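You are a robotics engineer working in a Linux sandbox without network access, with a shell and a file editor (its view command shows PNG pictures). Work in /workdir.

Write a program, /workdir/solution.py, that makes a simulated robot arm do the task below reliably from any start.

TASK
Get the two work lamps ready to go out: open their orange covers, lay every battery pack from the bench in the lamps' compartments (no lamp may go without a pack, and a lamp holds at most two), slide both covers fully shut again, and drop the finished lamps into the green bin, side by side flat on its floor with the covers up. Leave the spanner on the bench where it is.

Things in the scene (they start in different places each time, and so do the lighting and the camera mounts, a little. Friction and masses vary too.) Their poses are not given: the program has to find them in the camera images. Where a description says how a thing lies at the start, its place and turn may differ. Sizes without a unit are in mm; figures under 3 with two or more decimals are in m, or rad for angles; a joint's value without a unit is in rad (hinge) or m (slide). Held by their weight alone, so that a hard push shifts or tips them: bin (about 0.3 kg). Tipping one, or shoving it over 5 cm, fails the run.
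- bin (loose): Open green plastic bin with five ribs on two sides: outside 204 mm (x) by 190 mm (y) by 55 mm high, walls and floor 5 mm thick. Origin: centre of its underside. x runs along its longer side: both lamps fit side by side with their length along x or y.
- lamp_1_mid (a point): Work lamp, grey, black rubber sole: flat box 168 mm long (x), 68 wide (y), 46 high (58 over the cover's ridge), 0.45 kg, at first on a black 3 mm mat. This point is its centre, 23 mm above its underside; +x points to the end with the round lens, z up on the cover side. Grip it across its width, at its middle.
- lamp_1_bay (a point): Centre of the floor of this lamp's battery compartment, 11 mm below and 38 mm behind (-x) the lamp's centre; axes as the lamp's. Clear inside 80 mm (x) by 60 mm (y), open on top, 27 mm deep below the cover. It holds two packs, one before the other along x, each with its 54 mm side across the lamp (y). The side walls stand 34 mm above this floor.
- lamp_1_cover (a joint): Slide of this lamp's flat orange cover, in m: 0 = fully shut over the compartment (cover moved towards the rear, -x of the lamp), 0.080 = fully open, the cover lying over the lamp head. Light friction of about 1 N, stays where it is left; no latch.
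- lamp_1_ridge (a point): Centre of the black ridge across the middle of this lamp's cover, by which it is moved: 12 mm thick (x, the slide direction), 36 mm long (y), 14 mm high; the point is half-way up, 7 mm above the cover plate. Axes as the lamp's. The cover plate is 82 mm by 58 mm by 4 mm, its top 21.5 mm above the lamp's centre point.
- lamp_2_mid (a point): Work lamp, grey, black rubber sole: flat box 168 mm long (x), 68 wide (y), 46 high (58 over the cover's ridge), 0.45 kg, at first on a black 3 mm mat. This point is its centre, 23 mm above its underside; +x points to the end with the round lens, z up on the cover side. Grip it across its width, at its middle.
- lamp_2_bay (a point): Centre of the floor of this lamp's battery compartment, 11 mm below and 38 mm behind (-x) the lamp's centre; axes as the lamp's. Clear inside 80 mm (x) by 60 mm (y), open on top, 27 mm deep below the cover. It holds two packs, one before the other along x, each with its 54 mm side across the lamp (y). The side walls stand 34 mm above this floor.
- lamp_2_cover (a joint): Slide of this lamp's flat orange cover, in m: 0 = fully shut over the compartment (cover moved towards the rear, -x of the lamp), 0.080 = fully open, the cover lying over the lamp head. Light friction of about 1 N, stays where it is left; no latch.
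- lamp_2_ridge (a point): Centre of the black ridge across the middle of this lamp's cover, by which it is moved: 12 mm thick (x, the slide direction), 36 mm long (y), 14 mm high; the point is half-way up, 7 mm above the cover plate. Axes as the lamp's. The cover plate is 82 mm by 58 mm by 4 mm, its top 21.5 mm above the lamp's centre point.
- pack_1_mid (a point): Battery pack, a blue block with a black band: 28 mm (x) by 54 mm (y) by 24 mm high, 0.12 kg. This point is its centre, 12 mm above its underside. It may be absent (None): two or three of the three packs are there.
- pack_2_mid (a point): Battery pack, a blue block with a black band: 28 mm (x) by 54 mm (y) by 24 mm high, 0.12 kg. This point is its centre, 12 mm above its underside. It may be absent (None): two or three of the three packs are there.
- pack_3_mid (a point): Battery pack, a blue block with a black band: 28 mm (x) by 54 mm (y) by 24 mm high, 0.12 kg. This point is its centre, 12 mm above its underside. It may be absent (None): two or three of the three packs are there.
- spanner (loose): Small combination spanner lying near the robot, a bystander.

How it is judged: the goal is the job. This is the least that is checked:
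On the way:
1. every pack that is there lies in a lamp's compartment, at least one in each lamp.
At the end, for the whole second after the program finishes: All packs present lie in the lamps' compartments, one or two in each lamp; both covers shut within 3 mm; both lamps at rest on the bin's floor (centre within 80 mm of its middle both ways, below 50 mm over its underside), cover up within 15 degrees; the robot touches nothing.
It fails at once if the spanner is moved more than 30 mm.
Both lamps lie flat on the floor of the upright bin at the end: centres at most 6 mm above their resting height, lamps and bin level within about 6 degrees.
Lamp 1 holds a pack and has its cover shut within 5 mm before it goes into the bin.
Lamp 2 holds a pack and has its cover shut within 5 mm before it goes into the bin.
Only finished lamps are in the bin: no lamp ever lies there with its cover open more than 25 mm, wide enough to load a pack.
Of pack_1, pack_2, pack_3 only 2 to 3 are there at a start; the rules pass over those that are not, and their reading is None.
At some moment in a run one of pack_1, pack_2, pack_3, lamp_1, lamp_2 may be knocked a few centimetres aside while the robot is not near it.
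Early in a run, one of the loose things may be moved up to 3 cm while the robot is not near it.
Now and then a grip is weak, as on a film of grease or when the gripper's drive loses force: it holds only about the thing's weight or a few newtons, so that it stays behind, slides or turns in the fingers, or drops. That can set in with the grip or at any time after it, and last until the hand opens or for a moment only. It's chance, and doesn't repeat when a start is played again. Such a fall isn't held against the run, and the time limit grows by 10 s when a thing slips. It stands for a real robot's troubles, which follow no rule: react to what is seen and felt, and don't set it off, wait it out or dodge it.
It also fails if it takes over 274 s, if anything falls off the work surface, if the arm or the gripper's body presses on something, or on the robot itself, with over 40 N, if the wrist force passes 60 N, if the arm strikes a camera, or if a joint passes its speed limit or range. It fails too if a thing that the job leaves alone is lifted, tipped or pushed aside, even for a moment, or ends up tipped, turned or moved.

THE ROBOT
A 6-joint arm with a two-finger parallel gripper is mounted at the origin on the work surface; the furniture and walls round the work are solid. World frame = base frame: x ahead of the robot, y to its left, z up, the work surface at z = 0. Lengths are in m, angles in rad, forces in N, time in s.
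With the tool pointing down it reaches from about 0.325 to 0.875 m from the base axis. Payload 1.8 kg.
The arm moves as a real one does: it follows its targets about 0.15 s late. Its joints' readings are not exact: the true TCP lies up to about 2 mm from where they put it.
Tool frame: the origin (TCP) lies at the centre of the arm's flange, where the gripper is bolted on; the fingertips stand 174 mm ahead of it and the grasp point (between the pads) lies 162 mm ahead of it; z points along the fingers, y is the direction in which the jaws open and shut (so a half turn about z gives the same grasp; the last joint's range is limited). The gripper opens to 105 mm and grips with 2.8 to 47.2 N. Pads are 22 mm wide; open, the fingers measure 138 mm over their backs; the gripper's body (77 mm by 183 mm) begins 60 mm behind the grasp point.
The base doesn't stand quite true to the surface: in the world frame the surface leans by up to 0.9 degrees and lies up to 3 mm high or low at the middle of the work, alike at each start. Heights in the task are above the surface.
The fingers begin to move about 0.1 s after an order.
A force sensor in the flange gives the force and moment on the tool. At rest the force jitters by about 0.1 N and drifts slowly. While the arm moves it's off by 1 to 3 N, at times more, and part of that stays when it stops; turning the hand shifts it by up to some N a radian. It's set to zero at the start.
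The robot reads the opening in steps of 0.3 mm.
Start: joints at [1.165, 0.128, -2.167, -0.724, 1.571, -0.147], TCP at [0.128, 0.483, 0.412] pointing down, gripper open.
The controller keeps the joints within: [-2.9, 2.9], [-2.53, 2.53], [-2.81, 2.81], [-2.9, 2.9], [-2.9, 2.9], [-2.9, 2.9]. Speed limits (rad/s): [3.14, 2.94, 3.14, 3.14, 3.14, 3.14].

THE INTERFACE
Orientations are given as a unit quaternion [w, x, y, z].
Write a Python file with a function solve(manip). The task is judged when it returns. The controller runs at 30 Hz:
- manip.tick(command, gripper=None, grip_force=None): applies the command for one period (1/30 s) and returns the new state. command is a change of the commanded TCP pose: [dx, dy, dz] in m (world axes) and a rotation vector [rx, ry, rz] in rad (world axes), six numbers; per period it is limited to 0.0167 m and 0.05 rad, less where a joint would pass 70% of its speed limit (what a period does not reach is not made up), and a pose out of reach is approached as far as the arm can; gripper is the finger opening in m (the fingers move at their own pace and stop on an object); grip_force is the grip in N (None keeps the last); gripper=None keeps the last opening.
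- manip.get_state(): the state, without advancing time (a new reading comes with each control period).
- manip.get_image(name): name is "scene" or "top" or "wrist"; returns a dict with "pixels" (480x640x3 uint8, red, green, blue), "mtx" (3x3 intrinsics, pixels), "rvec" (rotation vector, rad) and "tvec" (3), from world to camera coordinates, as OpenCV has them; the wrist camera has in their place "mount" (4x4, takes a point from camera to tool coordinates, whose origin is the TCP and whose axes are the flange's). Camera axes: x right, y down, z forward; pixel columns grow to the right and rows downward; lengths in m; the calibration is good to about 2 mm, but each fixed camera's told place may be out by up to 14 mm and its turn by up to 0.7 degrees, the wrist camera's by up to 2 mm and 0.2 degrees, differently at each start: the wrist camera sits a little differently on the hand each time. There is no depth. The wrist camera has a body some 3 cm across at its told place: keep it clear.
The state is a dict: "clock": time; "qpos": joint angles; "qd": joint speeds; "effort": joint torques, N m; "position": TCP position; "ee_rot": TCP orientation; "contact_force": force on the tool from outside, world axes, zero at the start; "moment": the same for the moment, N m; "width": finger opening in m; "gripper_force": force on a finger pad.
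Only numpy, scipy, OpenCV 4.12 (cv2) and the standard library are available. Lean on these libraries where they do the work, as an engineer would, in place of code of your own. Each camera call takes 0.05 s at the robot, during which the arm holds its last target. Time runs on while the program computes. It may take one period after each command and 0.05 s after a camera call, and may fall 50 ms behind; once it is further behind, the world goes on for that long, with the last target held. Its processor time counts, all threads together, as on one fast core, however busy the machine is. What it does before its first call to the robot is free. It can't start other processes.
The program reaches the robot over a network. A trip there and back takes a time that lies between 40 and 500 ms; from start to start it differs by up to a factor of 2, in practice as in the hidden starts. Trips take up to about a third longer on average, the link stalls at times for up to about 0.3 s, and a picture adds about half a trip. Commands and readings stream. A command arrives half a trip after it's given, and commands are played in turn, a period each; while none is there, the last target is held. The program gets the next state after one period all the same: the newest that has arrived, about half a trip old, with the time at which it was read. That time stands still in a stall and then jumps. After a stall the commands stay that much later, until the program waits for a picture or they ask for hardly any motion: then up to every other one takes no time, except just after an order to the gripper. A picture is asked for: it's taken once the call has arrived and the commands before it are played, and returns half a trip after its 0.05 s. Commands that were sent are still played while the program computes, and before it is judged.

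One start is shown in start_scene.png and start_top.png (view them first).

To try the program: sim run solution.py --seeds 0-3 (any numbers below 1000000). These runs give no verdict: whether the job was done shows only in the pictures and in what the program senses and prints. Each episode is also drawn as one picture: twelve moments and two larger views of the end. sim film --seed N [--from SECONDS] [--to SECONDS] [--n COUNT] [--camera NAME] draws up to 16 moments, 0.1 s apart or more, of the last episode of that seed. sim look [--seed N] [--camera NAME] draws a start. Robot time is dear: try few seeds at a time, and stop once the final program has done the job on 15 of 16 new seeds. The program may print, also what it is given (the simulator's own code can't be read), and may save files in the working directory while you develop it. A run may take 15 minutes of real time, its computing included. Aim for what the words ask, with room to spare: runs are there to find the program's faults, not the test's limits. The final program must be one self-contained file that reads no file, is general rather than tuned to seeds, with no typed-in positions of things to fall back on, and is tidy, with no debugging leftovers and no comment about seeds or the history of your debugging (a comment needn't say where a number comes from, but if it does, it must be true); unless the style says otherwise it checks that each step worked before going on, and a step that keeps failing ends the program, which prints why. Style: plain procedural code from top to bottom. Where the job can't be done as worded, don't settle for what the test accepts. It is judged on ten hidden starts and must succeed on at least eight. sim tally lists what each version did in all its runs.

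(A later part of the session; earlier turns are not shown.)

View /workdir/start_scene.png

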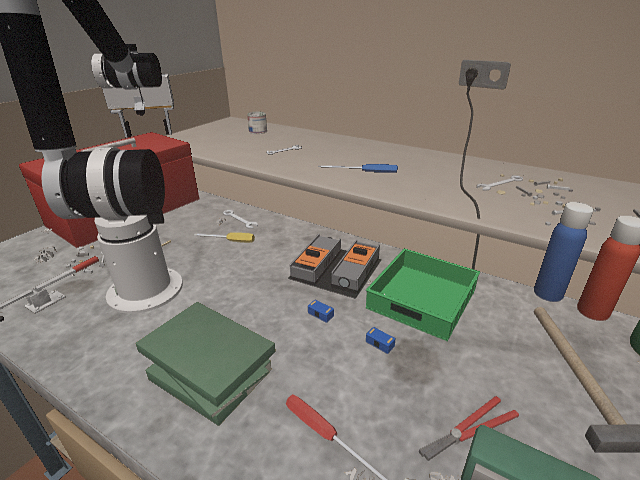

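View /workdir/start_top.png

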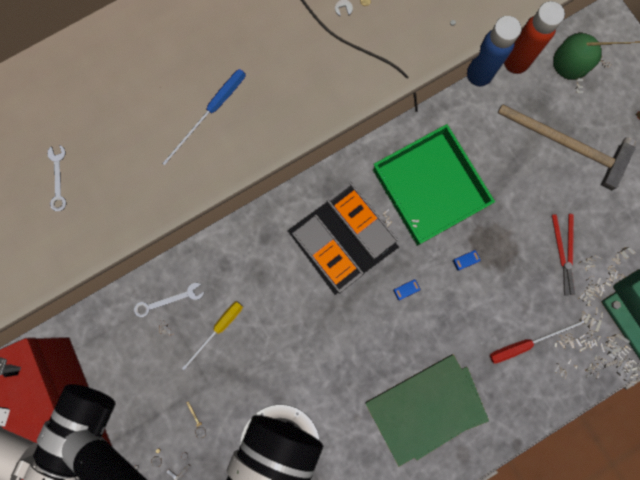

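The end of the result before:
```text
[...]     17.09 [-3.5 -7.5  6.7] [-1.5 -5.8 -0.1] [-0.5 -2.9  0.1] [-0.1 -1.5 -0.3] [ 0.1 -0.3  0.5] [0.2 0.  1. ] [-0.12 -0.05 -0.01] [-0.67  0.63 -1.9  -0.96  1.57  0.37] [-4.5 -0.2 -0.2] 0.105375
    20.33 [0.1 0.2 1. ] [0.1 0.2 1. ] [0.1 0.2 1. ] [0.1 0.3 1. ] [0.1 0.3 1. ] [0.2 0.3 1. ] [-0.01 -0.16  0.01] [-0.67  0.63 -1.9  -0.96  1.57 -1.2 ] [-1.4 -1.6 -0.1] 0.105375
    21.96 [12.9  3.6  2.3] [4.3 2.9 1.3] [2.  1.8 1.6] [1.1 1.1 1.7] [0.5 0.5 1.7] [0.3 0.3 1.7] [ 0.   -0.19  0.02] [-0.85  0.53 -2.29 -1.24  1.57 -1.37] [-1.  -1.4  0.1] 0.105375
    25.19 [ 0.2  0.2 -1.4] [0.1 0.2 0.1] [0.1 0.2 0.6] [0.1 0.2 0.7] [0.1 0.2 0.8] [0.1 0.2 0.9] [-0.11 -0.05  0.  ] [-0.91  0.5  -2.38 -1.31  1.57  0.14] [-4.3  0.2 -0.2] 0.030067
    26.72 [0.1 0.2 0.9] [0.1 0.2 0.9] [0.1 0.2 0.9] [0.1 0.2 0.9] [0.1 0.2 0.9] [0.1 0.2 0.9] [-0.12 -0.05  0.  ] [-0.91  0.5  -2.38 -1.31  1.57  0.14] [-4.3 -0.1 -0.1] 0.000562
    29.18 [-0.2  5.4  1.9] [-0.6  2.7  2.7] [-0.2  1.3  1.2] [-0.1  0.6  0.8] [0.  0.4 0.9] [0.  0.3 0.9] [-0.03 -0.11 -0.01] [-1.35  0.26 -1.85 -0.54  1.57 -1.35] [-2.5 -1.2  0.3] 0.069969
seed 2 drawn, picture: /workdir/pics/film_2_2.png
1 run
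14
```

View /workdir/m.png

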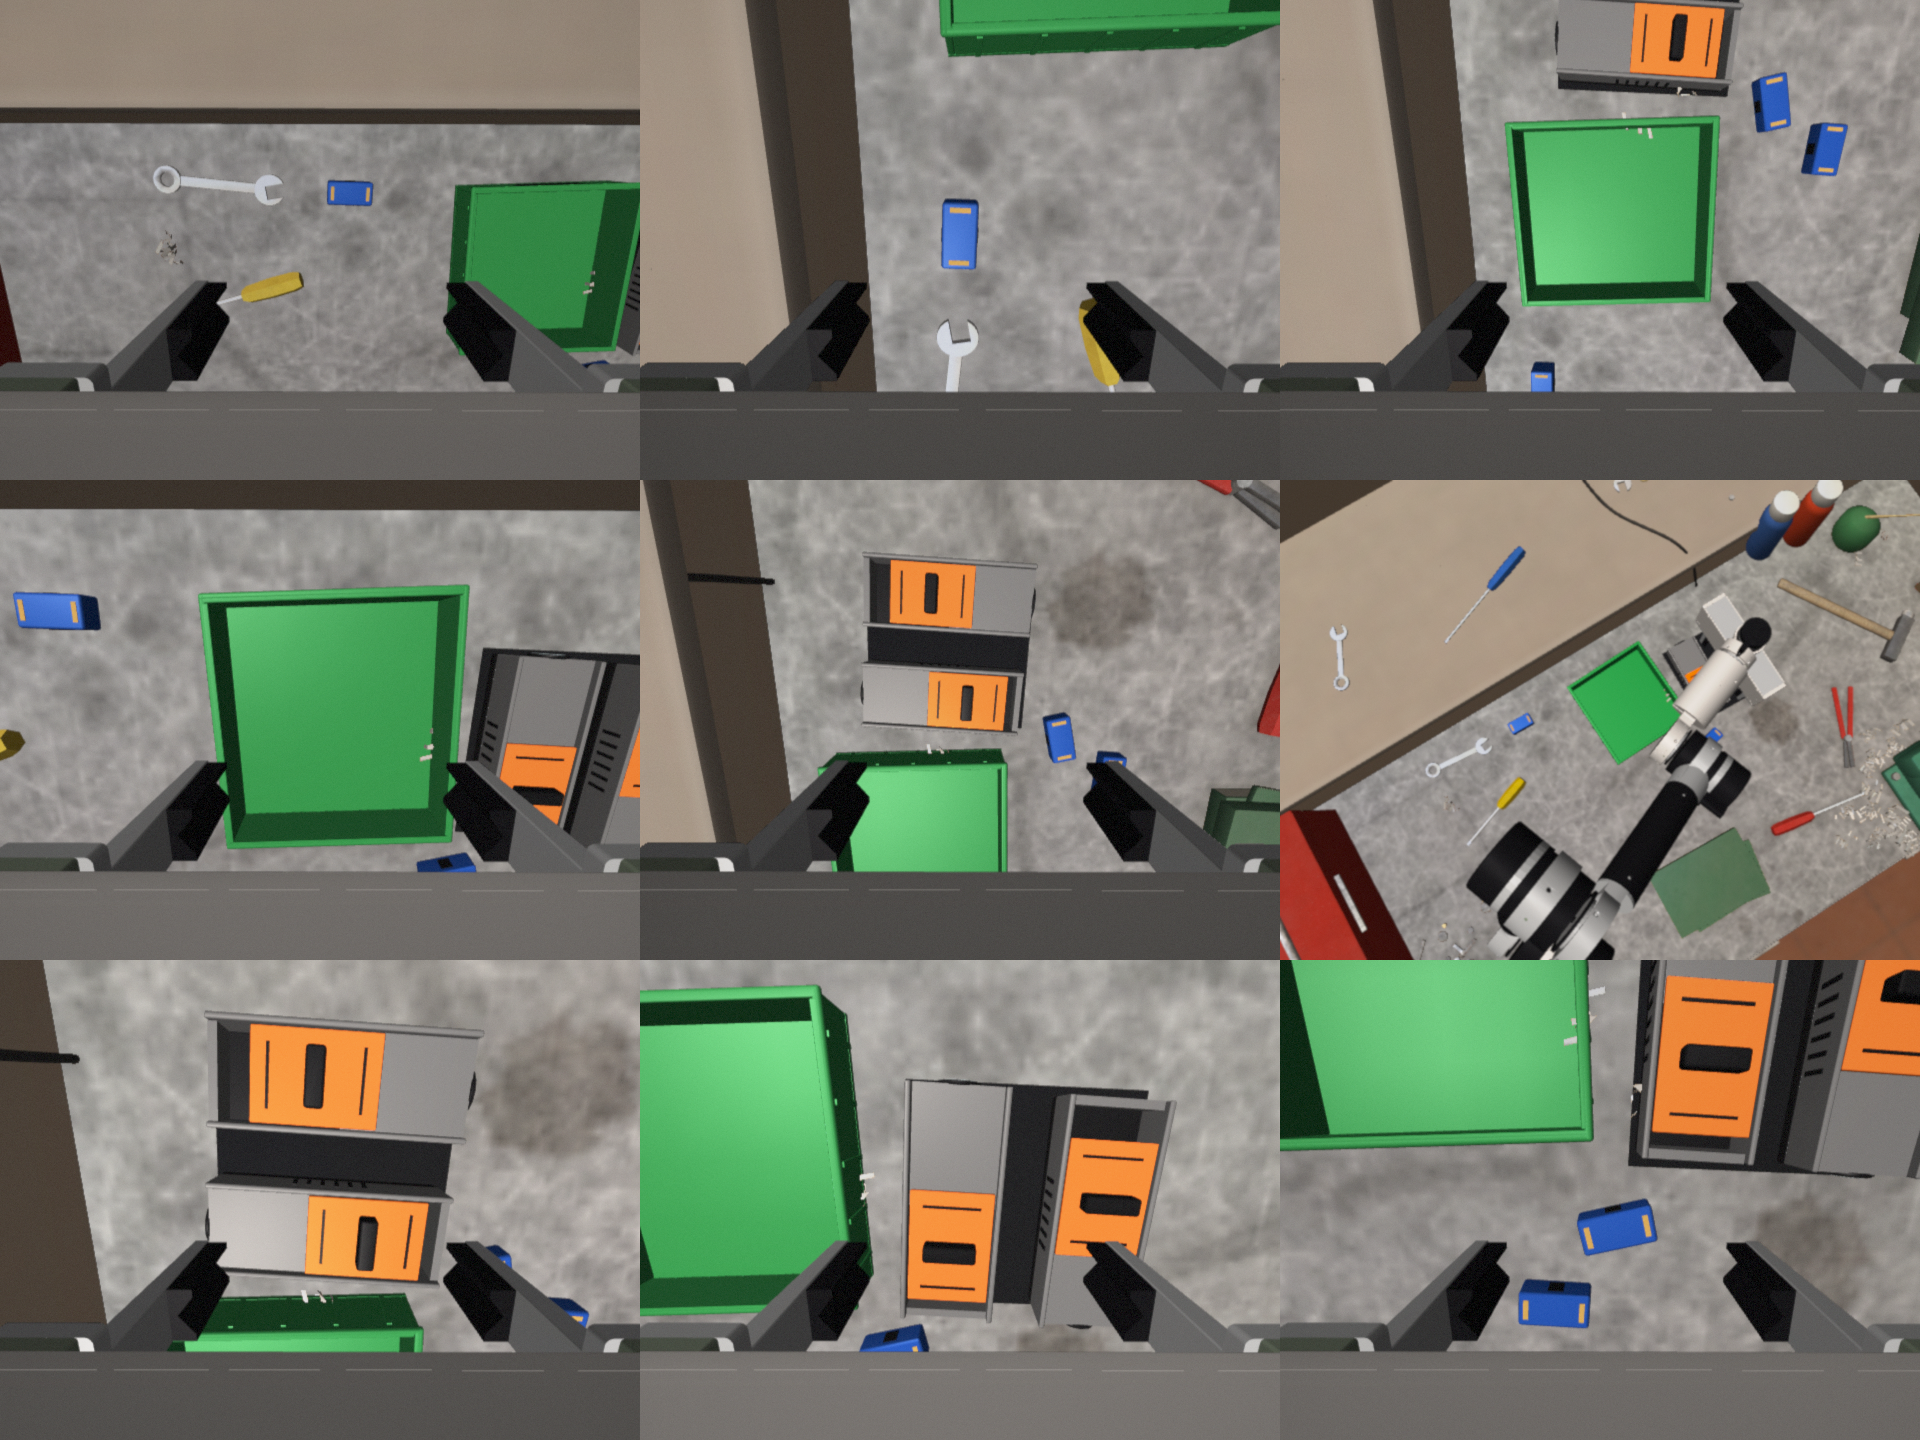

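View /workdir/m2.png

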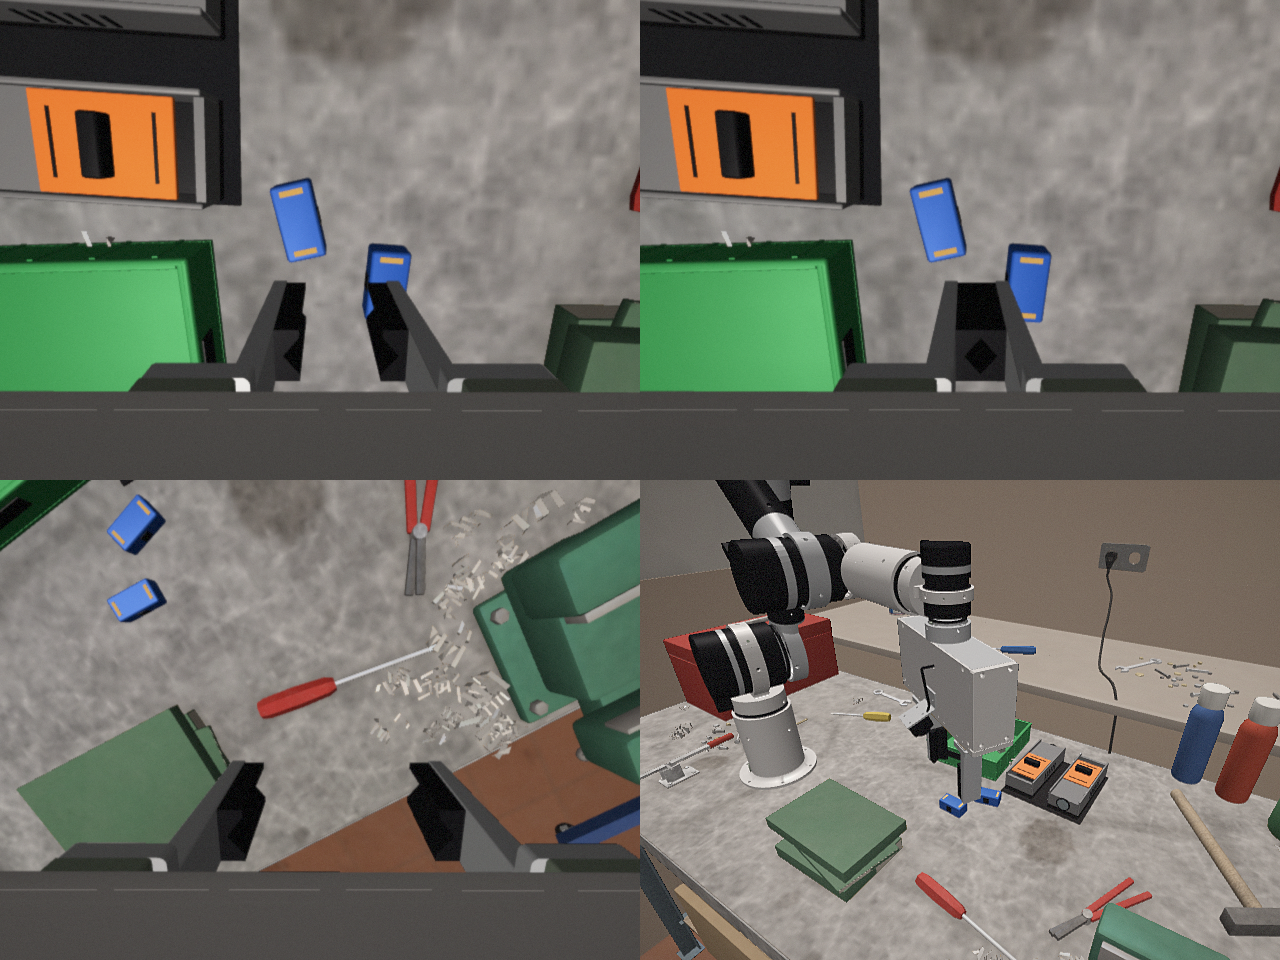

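```bash
cd /workdir; cat > meas.py <<'E'
import pickle,cv2,numpy as np
from scipy.spatial.transform import Rotation as Rot
o,log=pickle.load(open('d/p1.pkl','rb'))
def cam(im):
    if 'mount' in im:
        s=im['state'];q=s['ee_rot'];T=np.eye(4);T[:3,:3]=Rot.from_quat([*q[1:],q[0]]).as_matrix();T[:3,3]=s['position'];return T@im['mount']
    R=cv2.Rodrigues(im['rvec'])[0];T=np.eye(4);T[:3,:3]=R.T;T[:3,3]=-R.T@im['tvec'];return T
def ray(im,u,v):
    T=cam(im);return T[:3,3],T[:3,:3]@np.linalg.solve(im['mtx'],[u,v,1])
if __name__=='__main__':
  n=np.array([np.cos(np.pi/6),.5,0])
  def line(i,u,v):
    c,d=ray(o[i],u,v);return [ (round(z,3),round(float((c+d*(z-c[2])/d[2])@n),4)) for z in (0,.1,.11,.12,.13,.14,.15)]
  for a in [(2,320,123),(2,20,122),(2,620,125),(2,320,108),(3,210,0),(3,235,380),(3,150,0),(3,180,290),(3,105,0),(3,145,290),(4,168,0),(4,115,0),(4,92,0),(5,320,30),(6,108,0),(6,150,280)]: print(a,line(*a))
  a=cv2.resize(o[13]['pixels'][260:400,230:450,::-1],None,fx=4,fy=4,interpolation=cv2.INTER_CUBIC)
  b=cv2.resize(o[12]['pixels'][260:400,230:450,::-1],None,fx=4,fy=4,interpolation=cv2.INTER_CUBIC)
  a=(255*(np.hstack([a,b])/255)**.5).astype('u1')
  c=cv2.resize(o[15]['pixels'][120:330,220:440,::-1],None,fx=4,fy=4,interpolation=cv2.INTER_CUBIC)
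  d=cv2.resize(o[9]['pixels'][40:340,185:500,::-1],(880,840),interpolation=cv2.INTER_CUBIC)
  cv2.imwrite('m.png',np.vstack([a,np.hstack([c,d])]))
E
python3 meas.py; for s in $(seq 7 22); do sim look --seed $s --camera top >/dev/null; done; python3 -c "
import cv2,numpy as np
I=[cv2.imread(f'pics/look_{i}.png')[90:370,140:540] for i in range(8,24)]
cv2.imwrite('m2.png',cv2.resize(np.vstack([np.hstack(I[k:k+4]) for k in range(0,16,4)]),None,fx=1.2,fy=1.2))"
```

View /workdir/m.png

View /workdir/m2.png

```text
(2, 320, 123) [(0, 0.4983), (0.1, 0.4911), (0.11, 0.4903), (0.12, 0.4896), (0.13, 0.4889), (0.14, 0.4882), (0.15, 0.4874)]
(2, 20, 122) [(0, 0.4994), (0.1, 0.4919), (0.11, 0.4911), (0.12, 0.4904), (0.13, 0.4896), (0.14, 0.4889), (0.15, 0.4881)]
(2, 620, 125) [(0, 0.4961), (0.1, 0.4894), (0.11, 0.4887), (0.12, 0.488), (0.13, 0.4874), (0.14, 0.4867), (0.15, 0.486)]
(2, 320, 108) [(0, 0.515), (0.1, 0.5039), (0.11, 0.5028), (0.12, 0.5017), (0.13, 0.5006), (0.14, 0.4995), (0.15, 0.4983)]
(3, 210, 0) [(0, 0.4952), (0.1, 0.4666), (0.11, 0.4637), (0.12, 0.4608), (0.13, 0.458), (0.14, 0.4551), (0.15, 0.4522)]
(3, 235, 380) [(0, 0.4979), (0.1, 0.4683), (0.11, 0.4653), (0.12, 0.4624), (0.13, 0.4594), (0.14, 0.4564), (0.15, 0.4535)]
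(3, 150, 0) [(0, 0.538), (0.1, 0.4941), (0.11, 0.4897), (0.12, 0.4853), (0.13, 0.4809), (0.14, 0.4765), (0.15, 0.4721)]
(3, 180, 290) [(0, 0.5402), (0.1, 0.4955), (0.11, 0.491), (0.12, 0.4866), (0.13, 0.4821), (0.14, 0.4776), (0.15, 0.4732)]
(3, 105, 0) [(0, 0.57), (0.1, 0.5147), (0.11, 0.5092), (0.12, 0.5037), (0.13, 0.4981), (0.14, 0.4926), (0.15, 0.4871)]
(3, 145, 290) [(0, 0.5709), (0.1, 0.5153), (0.11, 0.5097), (0.12, 0.5041), (0.13, 0.4986), (0.14, 0.493), (0.15, 0.4874)]
(4, 168, 0) [(0, 0.4954), (0.1, 0.4562), (0.11, 0.4522), (0.12, 0.4483), (0.13, 0.4444), (0.14, 0.4405), (0.15, 0.4365)]
(4, 115, 0) [(0, 0.5492), (0.1, 0.4965), (0.11, 0.4913), (0.12, 0.486), (0.13, 0.4807), (0.14, 0.4755), (0.15, 0.4702)]
(4, 92, 0) [(0, 0.5726), (0.1, 0.5141), (0.11, 0.5082), (0.12, 0.5024), (0.13, 0.4965), (0.14, 0.4907), (0.15, 0.4848)]
(5, 320, 30) [(0, 0.496), (0.1, 0.4658), (0.11, 0.4628), (0.12, 0.4598), (0.13, 0.4568), (0.14, 0.4538), (0.15, 0.4508)]
(6, 108, 0) [(0, 0.4922), (0.1, 0.4377), (0.11, 0.4323), (0.12, 0.4268), (0.13, 0.4214), (0.14, 0.4159), (0.15, 0.4105)]
(6, 150, 280) [(0, 0.4885), (0.1, 0.435), (0.11, 0.4296), (0.12, 0.4242), (0.13, 0.4189), (0.14, 0.4135), (0.15, 0.4082)]
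```

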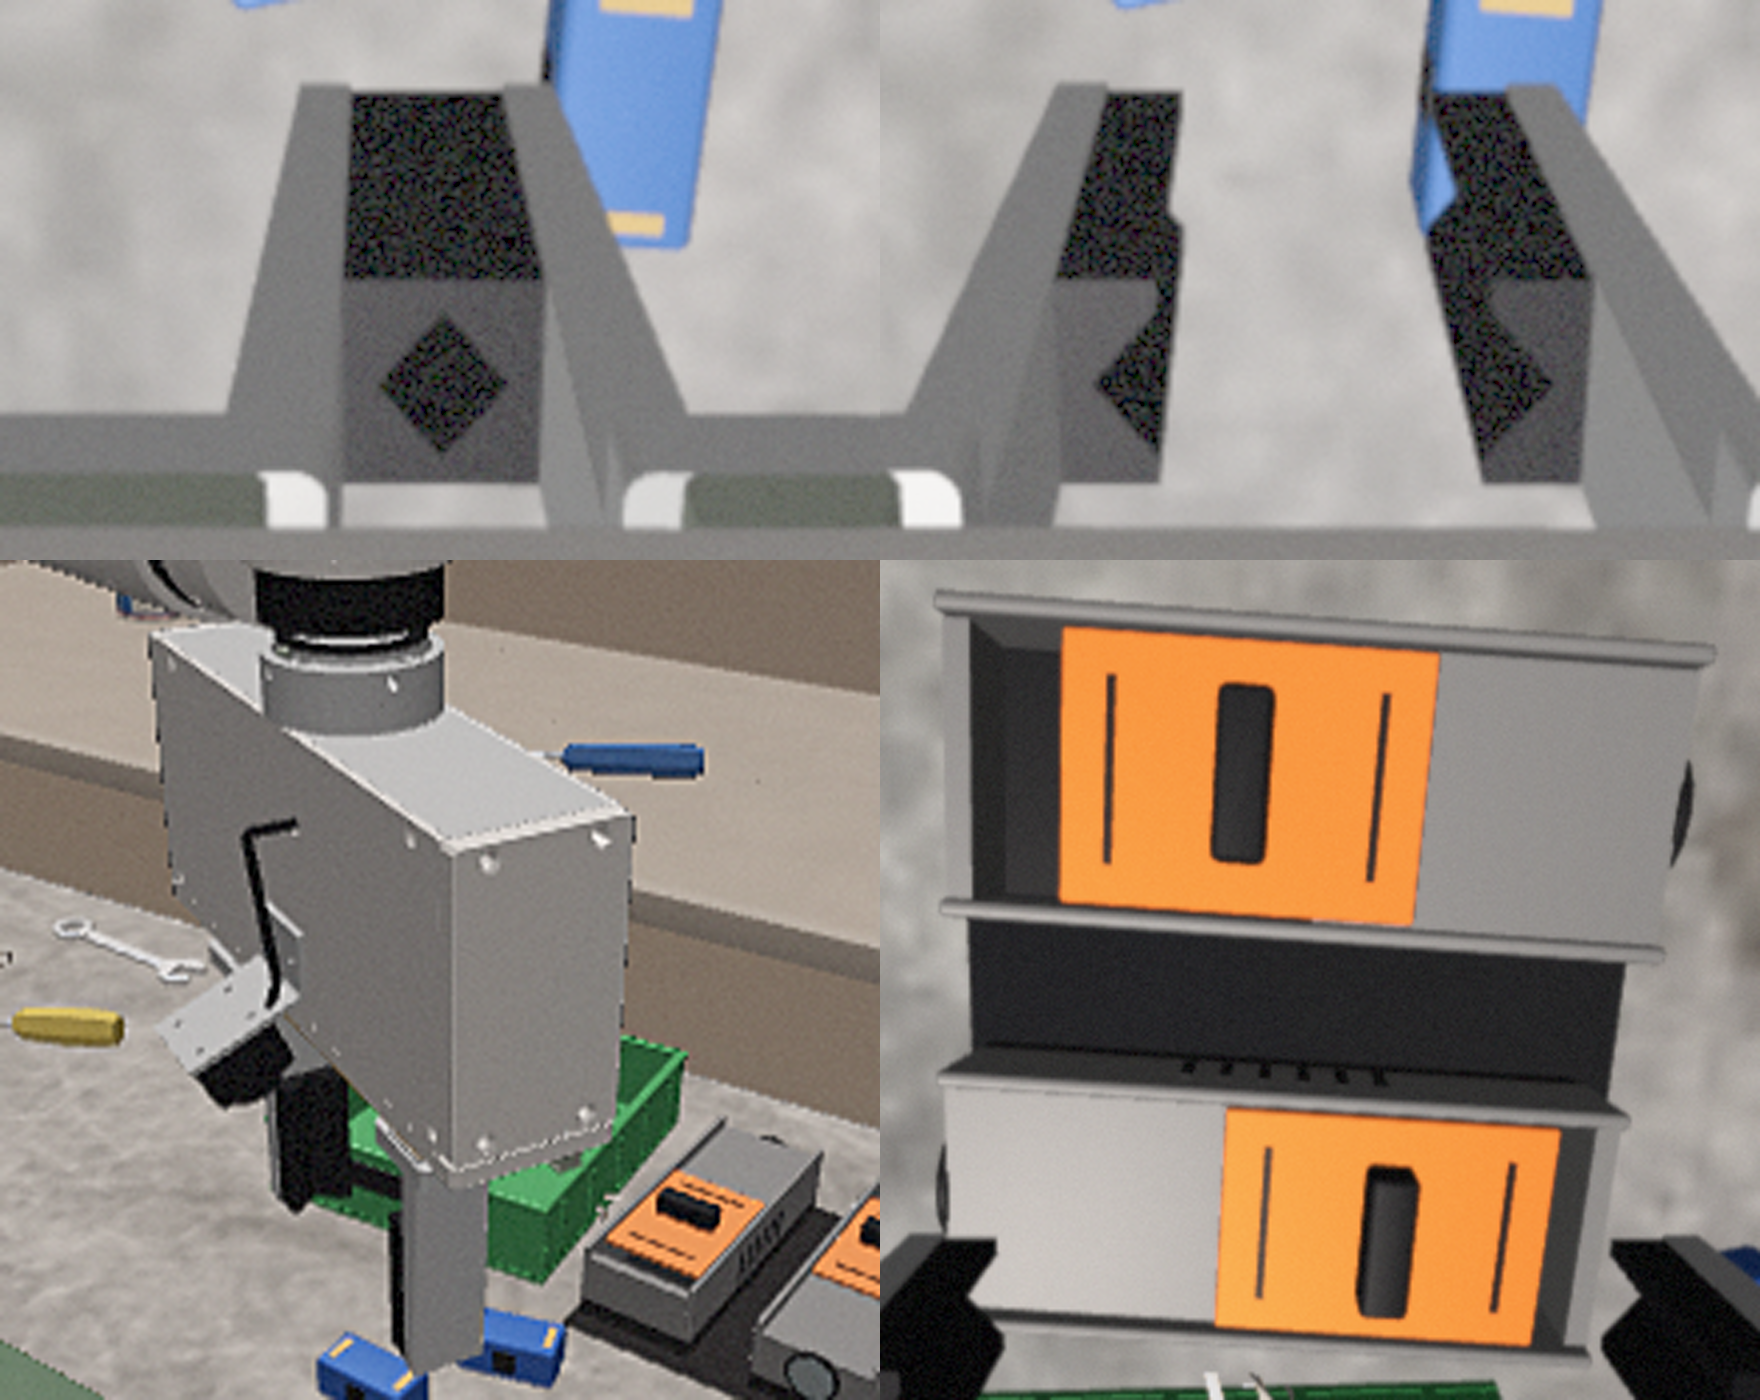

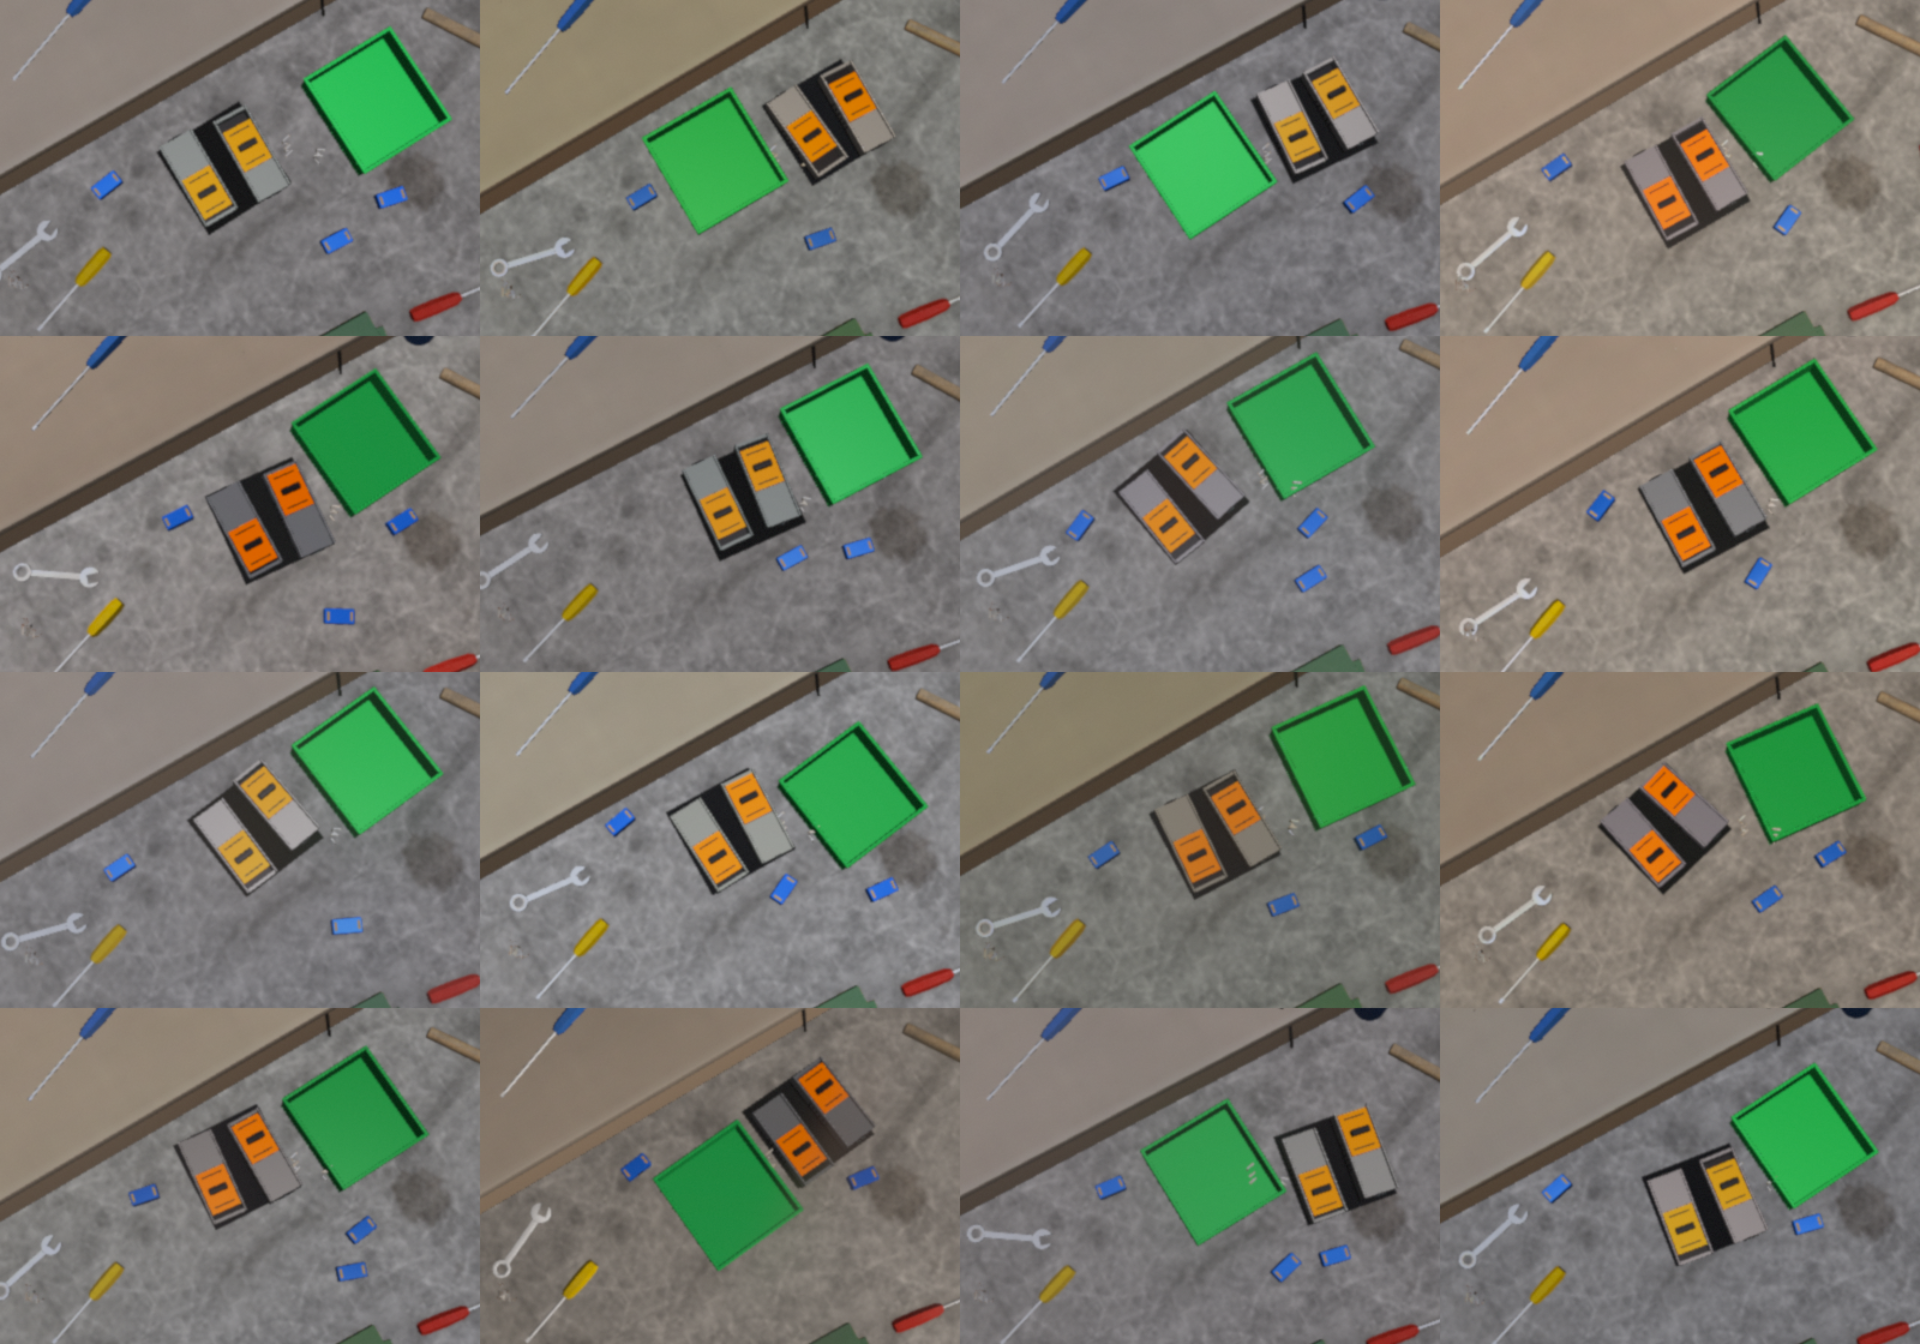

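```bash
cd /workdir; cat > vis0.py <<'E'
import pickle,cv2,numpy as np,time
from scipy.spatial.transform import Rotation as Rot
from scipy.optimize import least_squares
from meas import o,log,cam
def pose(p=(0,0,0),r=(0,0,0)):
    T=np.eye(4);T[:3,:3]=cv2.Rodrigues(np.asarray(r,float))[0];T[:3,3]=p;return T
def app(T,P): return np.asarray(P)@T[:3,:3].T+T[:3,3]
def project(v,P):
    q=app(np.linalg.inv(v['T']),P)@v['K'].T;return q[...,:2]/q[...,2:]
def onplane(v,uv,z):
    d=np.c_[uv,np.ones(len(uv))]@np.linalg.inv(v['K']).T@v['T'][:3,:3].T;c=v['T'][:3,3];return c+d*((z-c[2])/d[:,2:])
def sample(img,uv): return cv2.remap(img,uv.astype('f4'),None,cv2.INTER_LINEAR,borderValue=np.nan)
def edges(img,uv,n,reach):
    t=np.arange(-reach-1,reach+1.01,.5)
    p=sample(img,uv[:,None]+n[:,None]*t[:,None]);g=np.nan_to_num(p[:,:-2]-p[:,2:]);t=t[1:-1]
    k=g.argmax(1);w=np.clip(g-0.4*g.max(1,keepdims=True),0,None)*(abs(t-t[k,None])<=1.5)
    return uv+n*((w@t)/(w.sum(1)+1e-9))[:,None],g.max(1)
def mk(im):
    return dict(K=im['mtx'],T=cam(im),rgb=im['pixels'].astype('f4'),im=im)
def calib(im,dbg=False):
    w=im['state']['width']/2;img=-im['pixels'].max(2).astype('f4')
    segs=[]
    for s in(1,-1):
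        segs+=[((.011,s*(w+.002),.174),(.011,s*(w+.008),.174),(0,0,1)),((-.011,s*w,.170),(-.011,s*w,.135),(0,-s,0)),((.0105,s*w,.174),(.008,s*w,.174),(0,-s,0))]
    P=np.vstack([np.linspace(a,b,k) for (a,b,_),k in zip(segs,[12,24,4]*2)]);D=np.vstack([np.tile(np.subtract(b,a),(k,1)) for (a,b,_),k in zip(segs,[12,24,4]*2)]);O=np.vstack([np.tile(c,(k,1)) for (a,b,c),k in zip(segs,[12,24,4]*2)])
    x=np.zeros(3)
    for reach in(8,4,2):
        v=lambda x:dict(K=im['mtx'],T=pose(x)@im['mount'])
        uv=project(v(x),P);t=project(v(x),P+D*.01)-uv;n=t[:,::-1]*[1,-1];n/=np.linalg.norm(n,axis=1)[:,None];n*=np.sign(((project(v(x),P+O*.001)-uv)*n).sum(1))[:,None]
        e,g=edges(img,uv,n,reach)
        r=least_squares(lambda x:((project(v(x),P)-e)*n).sum(1),x,loss='soft_l1',f_scale=.3,x_scale=.001);x=r.x
    if dbg: print(r.fun.round(1))
    return x,np.median(abs(r.fun))
C=np.array([[x,y,z] for x in(-.5,.5) for y in(-.5,.5) for z in(-.5,.5)])
def chan(v,k):
    r,g,b=cv2.split(v['rgb'])
    return {'o':r-b,'b':255*(b-r)/(b+r+30),'g':255*(g-np.maximum(r,b))/(g+30)}[k]
def fit(views,k,size,T,tilt=.003,grow=False):
    size=np.array(size);gr=0
    imgs=[chan(v,k) for v in views]
    for reach in(10,5,3,2):
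        obs=[]
        for v,img in zip(views,imgs):
            h=cv2.convexHull(project(v,app(T,C*size)).astype('f4'),returnPoints=False)[:,0]
            A,B=C[h],C[np.roll(h,-1)];Ps=[];Ns=[]
            for a,b in zip(A,B):
                u=project(v,app(T,np.array([a,b])*size));d=u[1]-u[0];L=np.linalg.norm(d)
                if L<12: continue
                f=np.arange(5,L-5,3)/L;Ps.append(a+f[:,None]*(b-a));Ns.append(np.tile([d[1]/L,-d[0]/L],(len(f),1)))
            P=np.vstack(Ps);N=np.vstack(Ns)
            e,g=edges(img,project(v,app(T,P*(size+gr))),N,reach);ok=g>15
            obs.append((v,P[ok],N[ok],e[ok]))
        def res(x):
            Tn=T@pose(x[:3],x[3:6])
            return np.concatenate([((project(v,app(Tn,P*(size+x[6])))-e)*N).sum(1) for v,P,N,e in obs]+[Tn[2,:2]/tilt,[x[6]/(1e-3 if grow else 1e-7)]])
        r=least_squares(res,np.r_[np.zeros(6),gr],loss='soft_l1',f_scale=.5,x_scale=[.001]*3+[.02]*3+[.001],max_nfev=15);T=T@pose(r.x[:3],r.x[3:6]);gr=r.x[6]
    return T,gr,np.median(abs(r.fun)),len(r.fun)
def blobs(v,k,z):
    m=(chan(v,k)>{'o':80,'b':60,'g':45}[k]).astype('u1')
    out=[]
    for c in cv2.findContours(m,cv2.RETR_EXTERNAL,cv2.CHAIN_APPROX_NONE)[0]:
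        if len(c)<30: continue
        (x,y),(a,b),an=cv2.minAreaRect(onplane(v,c[:,0],z)[:,:2].astype('f4'))
        if a<b:a,b,an=b,a,an+90
        out.append((pose((x,y,z),(0,0,np.radians(an))),a,b))
    return out
def show(T): return (T[:3,3]*1e3).round(1),np.round(np.degrees(np.arctan2(T[1,0],T[0,0]))%180,2),np.degrees(T[:2,2]).round(1)
if __name__=='__main__':
  for i in (2,3,4,5,6,9,10,11,12,14): x,e=calib(o[i],i==2);print(i,(x*1e3).round(2),e)
  dx=calib(o[2])[0]
  V={}
  for i,im in enumerate(o):
    if 'mount' in im: im['mount']=pose(dx)@im['mount'];V[i]=mk(im)
  for k,size,z in(('o',(.082,.058,.004),.045),('b',(.054,.028,.024),.012),('g',(.204,.19,.055),.0275)):
    G={}
    for i,v in V.items():
        for T,a,b in blobs(v,k,z):
            if -.005<a-size[0]<.06 and -.005<b-size[1]<.06:
                t=time.time();F,gr,e,n=fit([v],k,size,T,.001);print(k,i,*show(F),round(e,2),n,round(time.time()-t,3))
                for key in G:
                    if np.linalg.norm(np.array(key)-F[:2,3])<.02:G[key][1].append(v);break
                else:G[tuple(F[:2,3])]=(F,[v])
    for F,vs in G.values():
        F,gr,e,n=fit(vs,k,size,F,1,True);print('ALL',len(vs),*show(F),gr*1e3,e)
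  print([(round(s['clock'],2),round(s['width']*1e3,1),round(s['gripper_force'],1)) for s in log if 20.3<s['clock']<22.9 or 25.2<s['clock']<26.7][::2])
E
python3 vis0.py
```

```text
[ 0.4  0.2  0.3  0.3  0.5  0.5  0.4  0.4  0.2  0.3  0.5  0.2 -1.   0.1
  0.3  0.1  0.3  0.1 -2.5  0.   0.1  0.2  0.   0.4  0.2  0.4  0.3  0.
  0.1  0.3 -0.1  0.   0.   0.2 -0.  -0.  -1.6 -1.5 -1.6 -1.5 -0.  -0.
  0.   0.1 -0.  -0.1  0.   0.1  0.  -0.1 -0.2 -1.2  0.   0.2 -0.  -0.
 -0.1 -0.   0.1  0.1  0.1  0.   0.1  0.2  0.1 -0.1  0.   0.   0.1  0.2
 -0.   0.1  0.2  0.3  0.1  0.  -2.2 -1.9 -1.8 -1.6]
2 [ 0.7  -0.34  2.15] 0.1458970665305722
3 [ 0.68 -0.39  2.4 ] 0.13855969744838548
4 [ 0.67 -0.38  2.25] 0.17014476176803847
5 [ 0.69 -0.35  2.27] 0.1480839194309214
6 [  0.51  -0.39 -11.49] 0.18149405090742887
9 [ 0.69 -0.39  2.27] 0.14763890684357533
10 [ 0.68 -0.37  1.85] 0.15393031259895038
11 [ 0.66 -0.36  2.32] 0.12341643228940352
12 [ 1.65 -0.48  0.22] 0.0917023231751865
14 [ 0.74 -0.41  2.4 ] 0.11794344587829465
o 4 [ 501.4 -328.4   38.7] 26.56 [ 0. -0.] 0.15 95 0.01
o 6 [ 501.2 -327.2   40.1] 26.34 [ 0. -0.] 0.06 79 0.01
o 6 [ 584.4 -402.4   39.7] 26.28 [0. 0.] 0.11 89 0.01
o 9 [ 501.5 -326.7   39.5] 26.26 [0. 0.] 0.21 120 0.01
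o 9 [ 585.  -402.4   39.4] 26.33 [-0.  0.] 0.09 146 0.028
o 10 [ 501.9 -328.    39.7] 26.37 [-0. -0.] 0.1 117 0.011
o 10 [ 585.9 -404.3   37.1] 26.46 [ 0. -0.] 0.15 111 0.023
o 11 [ 502.8 -328.1   39. ] 26.47 [ 0. -0.] 0.19 162 0.026
o 12 [ 503.7 -326.6   38.5] 26.38 [1.7 0.8] 0.22 153 0.013
o 13 [ 503.7 -326.6   38.5] 26.38 [1.7 0.8] 0.22 153 0.013
ALL 7 [ 502.2 -327.5   41.5] 26.35 [1.9 0.8] -0.6531570556354616 0.30715439075502177
ALL 3 [ 585.  -402.3   41.9] 26.21 [ 0.8 -0.5] -0.5941189700141978 0.27911204274783796
b 2 [428.   84.1 -35.5] 118.01 [-0. -0.] 0.27 32 0.012
b 3 [430.1  91.7  -2.1] 118.22 [ 0. -0.] 0.09 57 0.027
b 4 [ 279.4 -341.1  -31.8] 116.09 [-0.  0.] 0.34 39 0.012
b 4 [ 358.8 -356.7  -48.8] 132.83 [-0. -0.] 0.27 38 0.012
b 5 [427.1  98.6  -6.2] 118.04 [-0.  0.] 0.25 64 0.012
b 6 [ 363.4 -334.7  -36.3] 132.43 [-0. -0.] 0.35 31 0.011
b 10 [ 358.8 -339.1  -43.7] 118.88 [-0.  0.] 0.66 26 0.023
b 11 [ 291.  -332.1  -11.7] 115.86 [0. 0.] 0.18 59 0.03
b 11 [ 378.5 -342.2   -5.9] 132.79 [0. 0.] 0.52 58 0.018
b 12 [ 381.6 -336.6   -1.5] 132.63 [-0. -0.] 0.19 64 0.029
b 13 [ 298.9 -326.    -4.3] 115.36 [0. 0.] 0.2 49 0.014
b 13 [ 381.6 -336.6   -1.6] 132.63 [-0. -0.] 0.17 64 0.029
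b 14 [ 311.6 -298.7  -55.3] 115.29 [0. 0.] 0.57 34 0.013
b 14 [ 396.5 -316.7  -38.9] 132.65 [ 0. -0.] 0.32 39 0.014
ALL 3 [431.8  88.2   8.2] 118.61 [ 18.9 -10.1] -3.5306015858854325 0.47041768490841884
ALL 2 [ 299.7 -331.     3.1] 115.33 [-24.9 -13.3] -0.15793306044931568 0.4088739527427488
ALL 2 [ 378.7 -339.9    4.6] 131.16 [-42.9 -37.8] 0.04807537579237991 0.10205317241643498
ALL 4 [ 380.1 -340.     5.3] 132.45 [-31.1 -30.7] -0.6656510459473656 0.366599021210705
ALL 1 [ 306.5 -329.2   19.9] 117.27 [6.9 9.3] -0.01594204755267287 0.098338671215221
ALL 1 [ 311.8 -296.7  -61. ] 118.88 [14.8 -2.7] 0.03711579468034314 0.1261113554543725
ALL 1 [ 386.7 -330.3   -7.6] 132.5 [23.3 21.4] -0.05684626511899014 0.09969477045974362
g 2 [ 473.9 -151.8   46.5] 121.63 [0. 0.] 0.31 141 0.013
g 4 [ 468.3 -156.7   27.9] 31.69 [ 0. -0.] 0.1 250 0.013
g 5 [ 469.  -155.5   25.7] 31.78 [-0.  0.] 0.31 327 0.014
g 10 [ 469.5 -156.5   25.5] 31.7 [0. 0.] 0.41 206 0.032
ALL 4 [ 473.8 -151.8   45.2] 121.64 [-0.1 -0.1] -0.2636576610412464 0.3894675480405575
[(20.33, 105.4, 0.0), (20.59, 105.4, 0.0), (20.66, 105.4, 0.0), (20.73, 105.4, 0.0), (20.79, 105.4, 0.0), (20.86, 105.4, 0.0), (20.93, 105.4, 0.0), (20.99, 105.4, 0.0), (21.06, 105.4, 0.0), (21.12, 105.4, 0.0), (21.19, 105.4, 0.0), (21.26, 105.4, 0.0), (21.32, 105.4, 0.0), (21.39, 105.4, 0.0), (21.46, 105.4, 0.0), (21.52, 105.4, 0.0), (21.59, 105.4, 0.0), (21.66, 105.4, 0.0), (21.73, 105.4, 0.0), (21.79, 105.4, 0.0), (21.86, 105.4, 0.0), (21.93, 105.4, 0.0), (22.19, 105.4, 0.0), (22.25, 105.4, 0.0), (22.32, 105.4, 0.0), (22.39, 101.2, 0.0), (22.46, 90.8, 0.0), (22.52, 78.4, 0.0), (22.59, 65.8, 0.0), (22.66, 53.1, 0.0), (22.73, 40.5, 0.0), (22.79, 32.6, 0.0), (22.86, 30.6, 0.0), (25.46, 30.1, 0.0), (25.52, 30.1, 0.0), (25.59, 30.1, 0.0), (25.66, 27.0, 0.0), (25.73, 16.9, 0.0), (25.79, 5.6, 0.0), (25.85, 1.7, 0.0), (25.93, 0.6, 0.0), (25.99, 0.6, 0.0), (26.06, 0.6, 0.0), (26.12, 0.6, 0.0), (26.19, 0.6, 0.0), (26.26, 0.6, 0.0), (26.32, 0.6, 0.0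), (26.39, 0.6, 0.0), (26.44, 0.6, 0.0), (26.52, 0.6, 0.0), (26.59, 0.6, 0.0), (26.66, 0.6, 0.0)]
```

```bash
cd /workdir; cat > t1.py <<'E'
from vis0 import *
def crop(i,u,v,r=50,f=6):
    a=o[i]['pixels'][v-r:v+r,u-r:u+r,::-1];return cv2.resize(a,None,fx=f,fy=f,interpolation=cv2.INTER_CUBIC)
g=lambda a:(255*(a/255)**.5).astype('u1')
cv2.imwrite('m.png',np.vstack([np.hstack([crop(3,320,235),crop(12,298,220),crop(11,337,267)]),np.hstack([g(crop(2,205,325)),g(crop(2,470,325)),crop(14,135,45+5)])]))
print(o[3]['pixels'][235,296:345:1].T)
E
python3 t1.py
```

View /workdir/m.png

```text
[[170 170 170 173 161  98  47  60  79  83  84  82  81  83  80  80  80  81
   81  78  81  78  74  77  79  78  74  75  71  73  73  72  70  72  66  68
   65  68  63  46  34  63 124 159 164 162 162 158 156]
 [167 168 169 170 158  99  77 104 121 128 130 129 127 128 126 127 126 126
  126 124 125 124 119 123 125 124 120 120 118 119 118 119 115 119 113 114
  111 113 107  89  67  68 122 155 161 160 160 153 156]
 [165 164 166 167 157 113 149 190 213 219 219 219 219 219 218 217 218 218
  218 215 216 215 213 215 216 215 212 212 210 211 211 210 208 210 205 205
  203 203 197 168 132  90 121 154 159 157 157 151 151]]
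```

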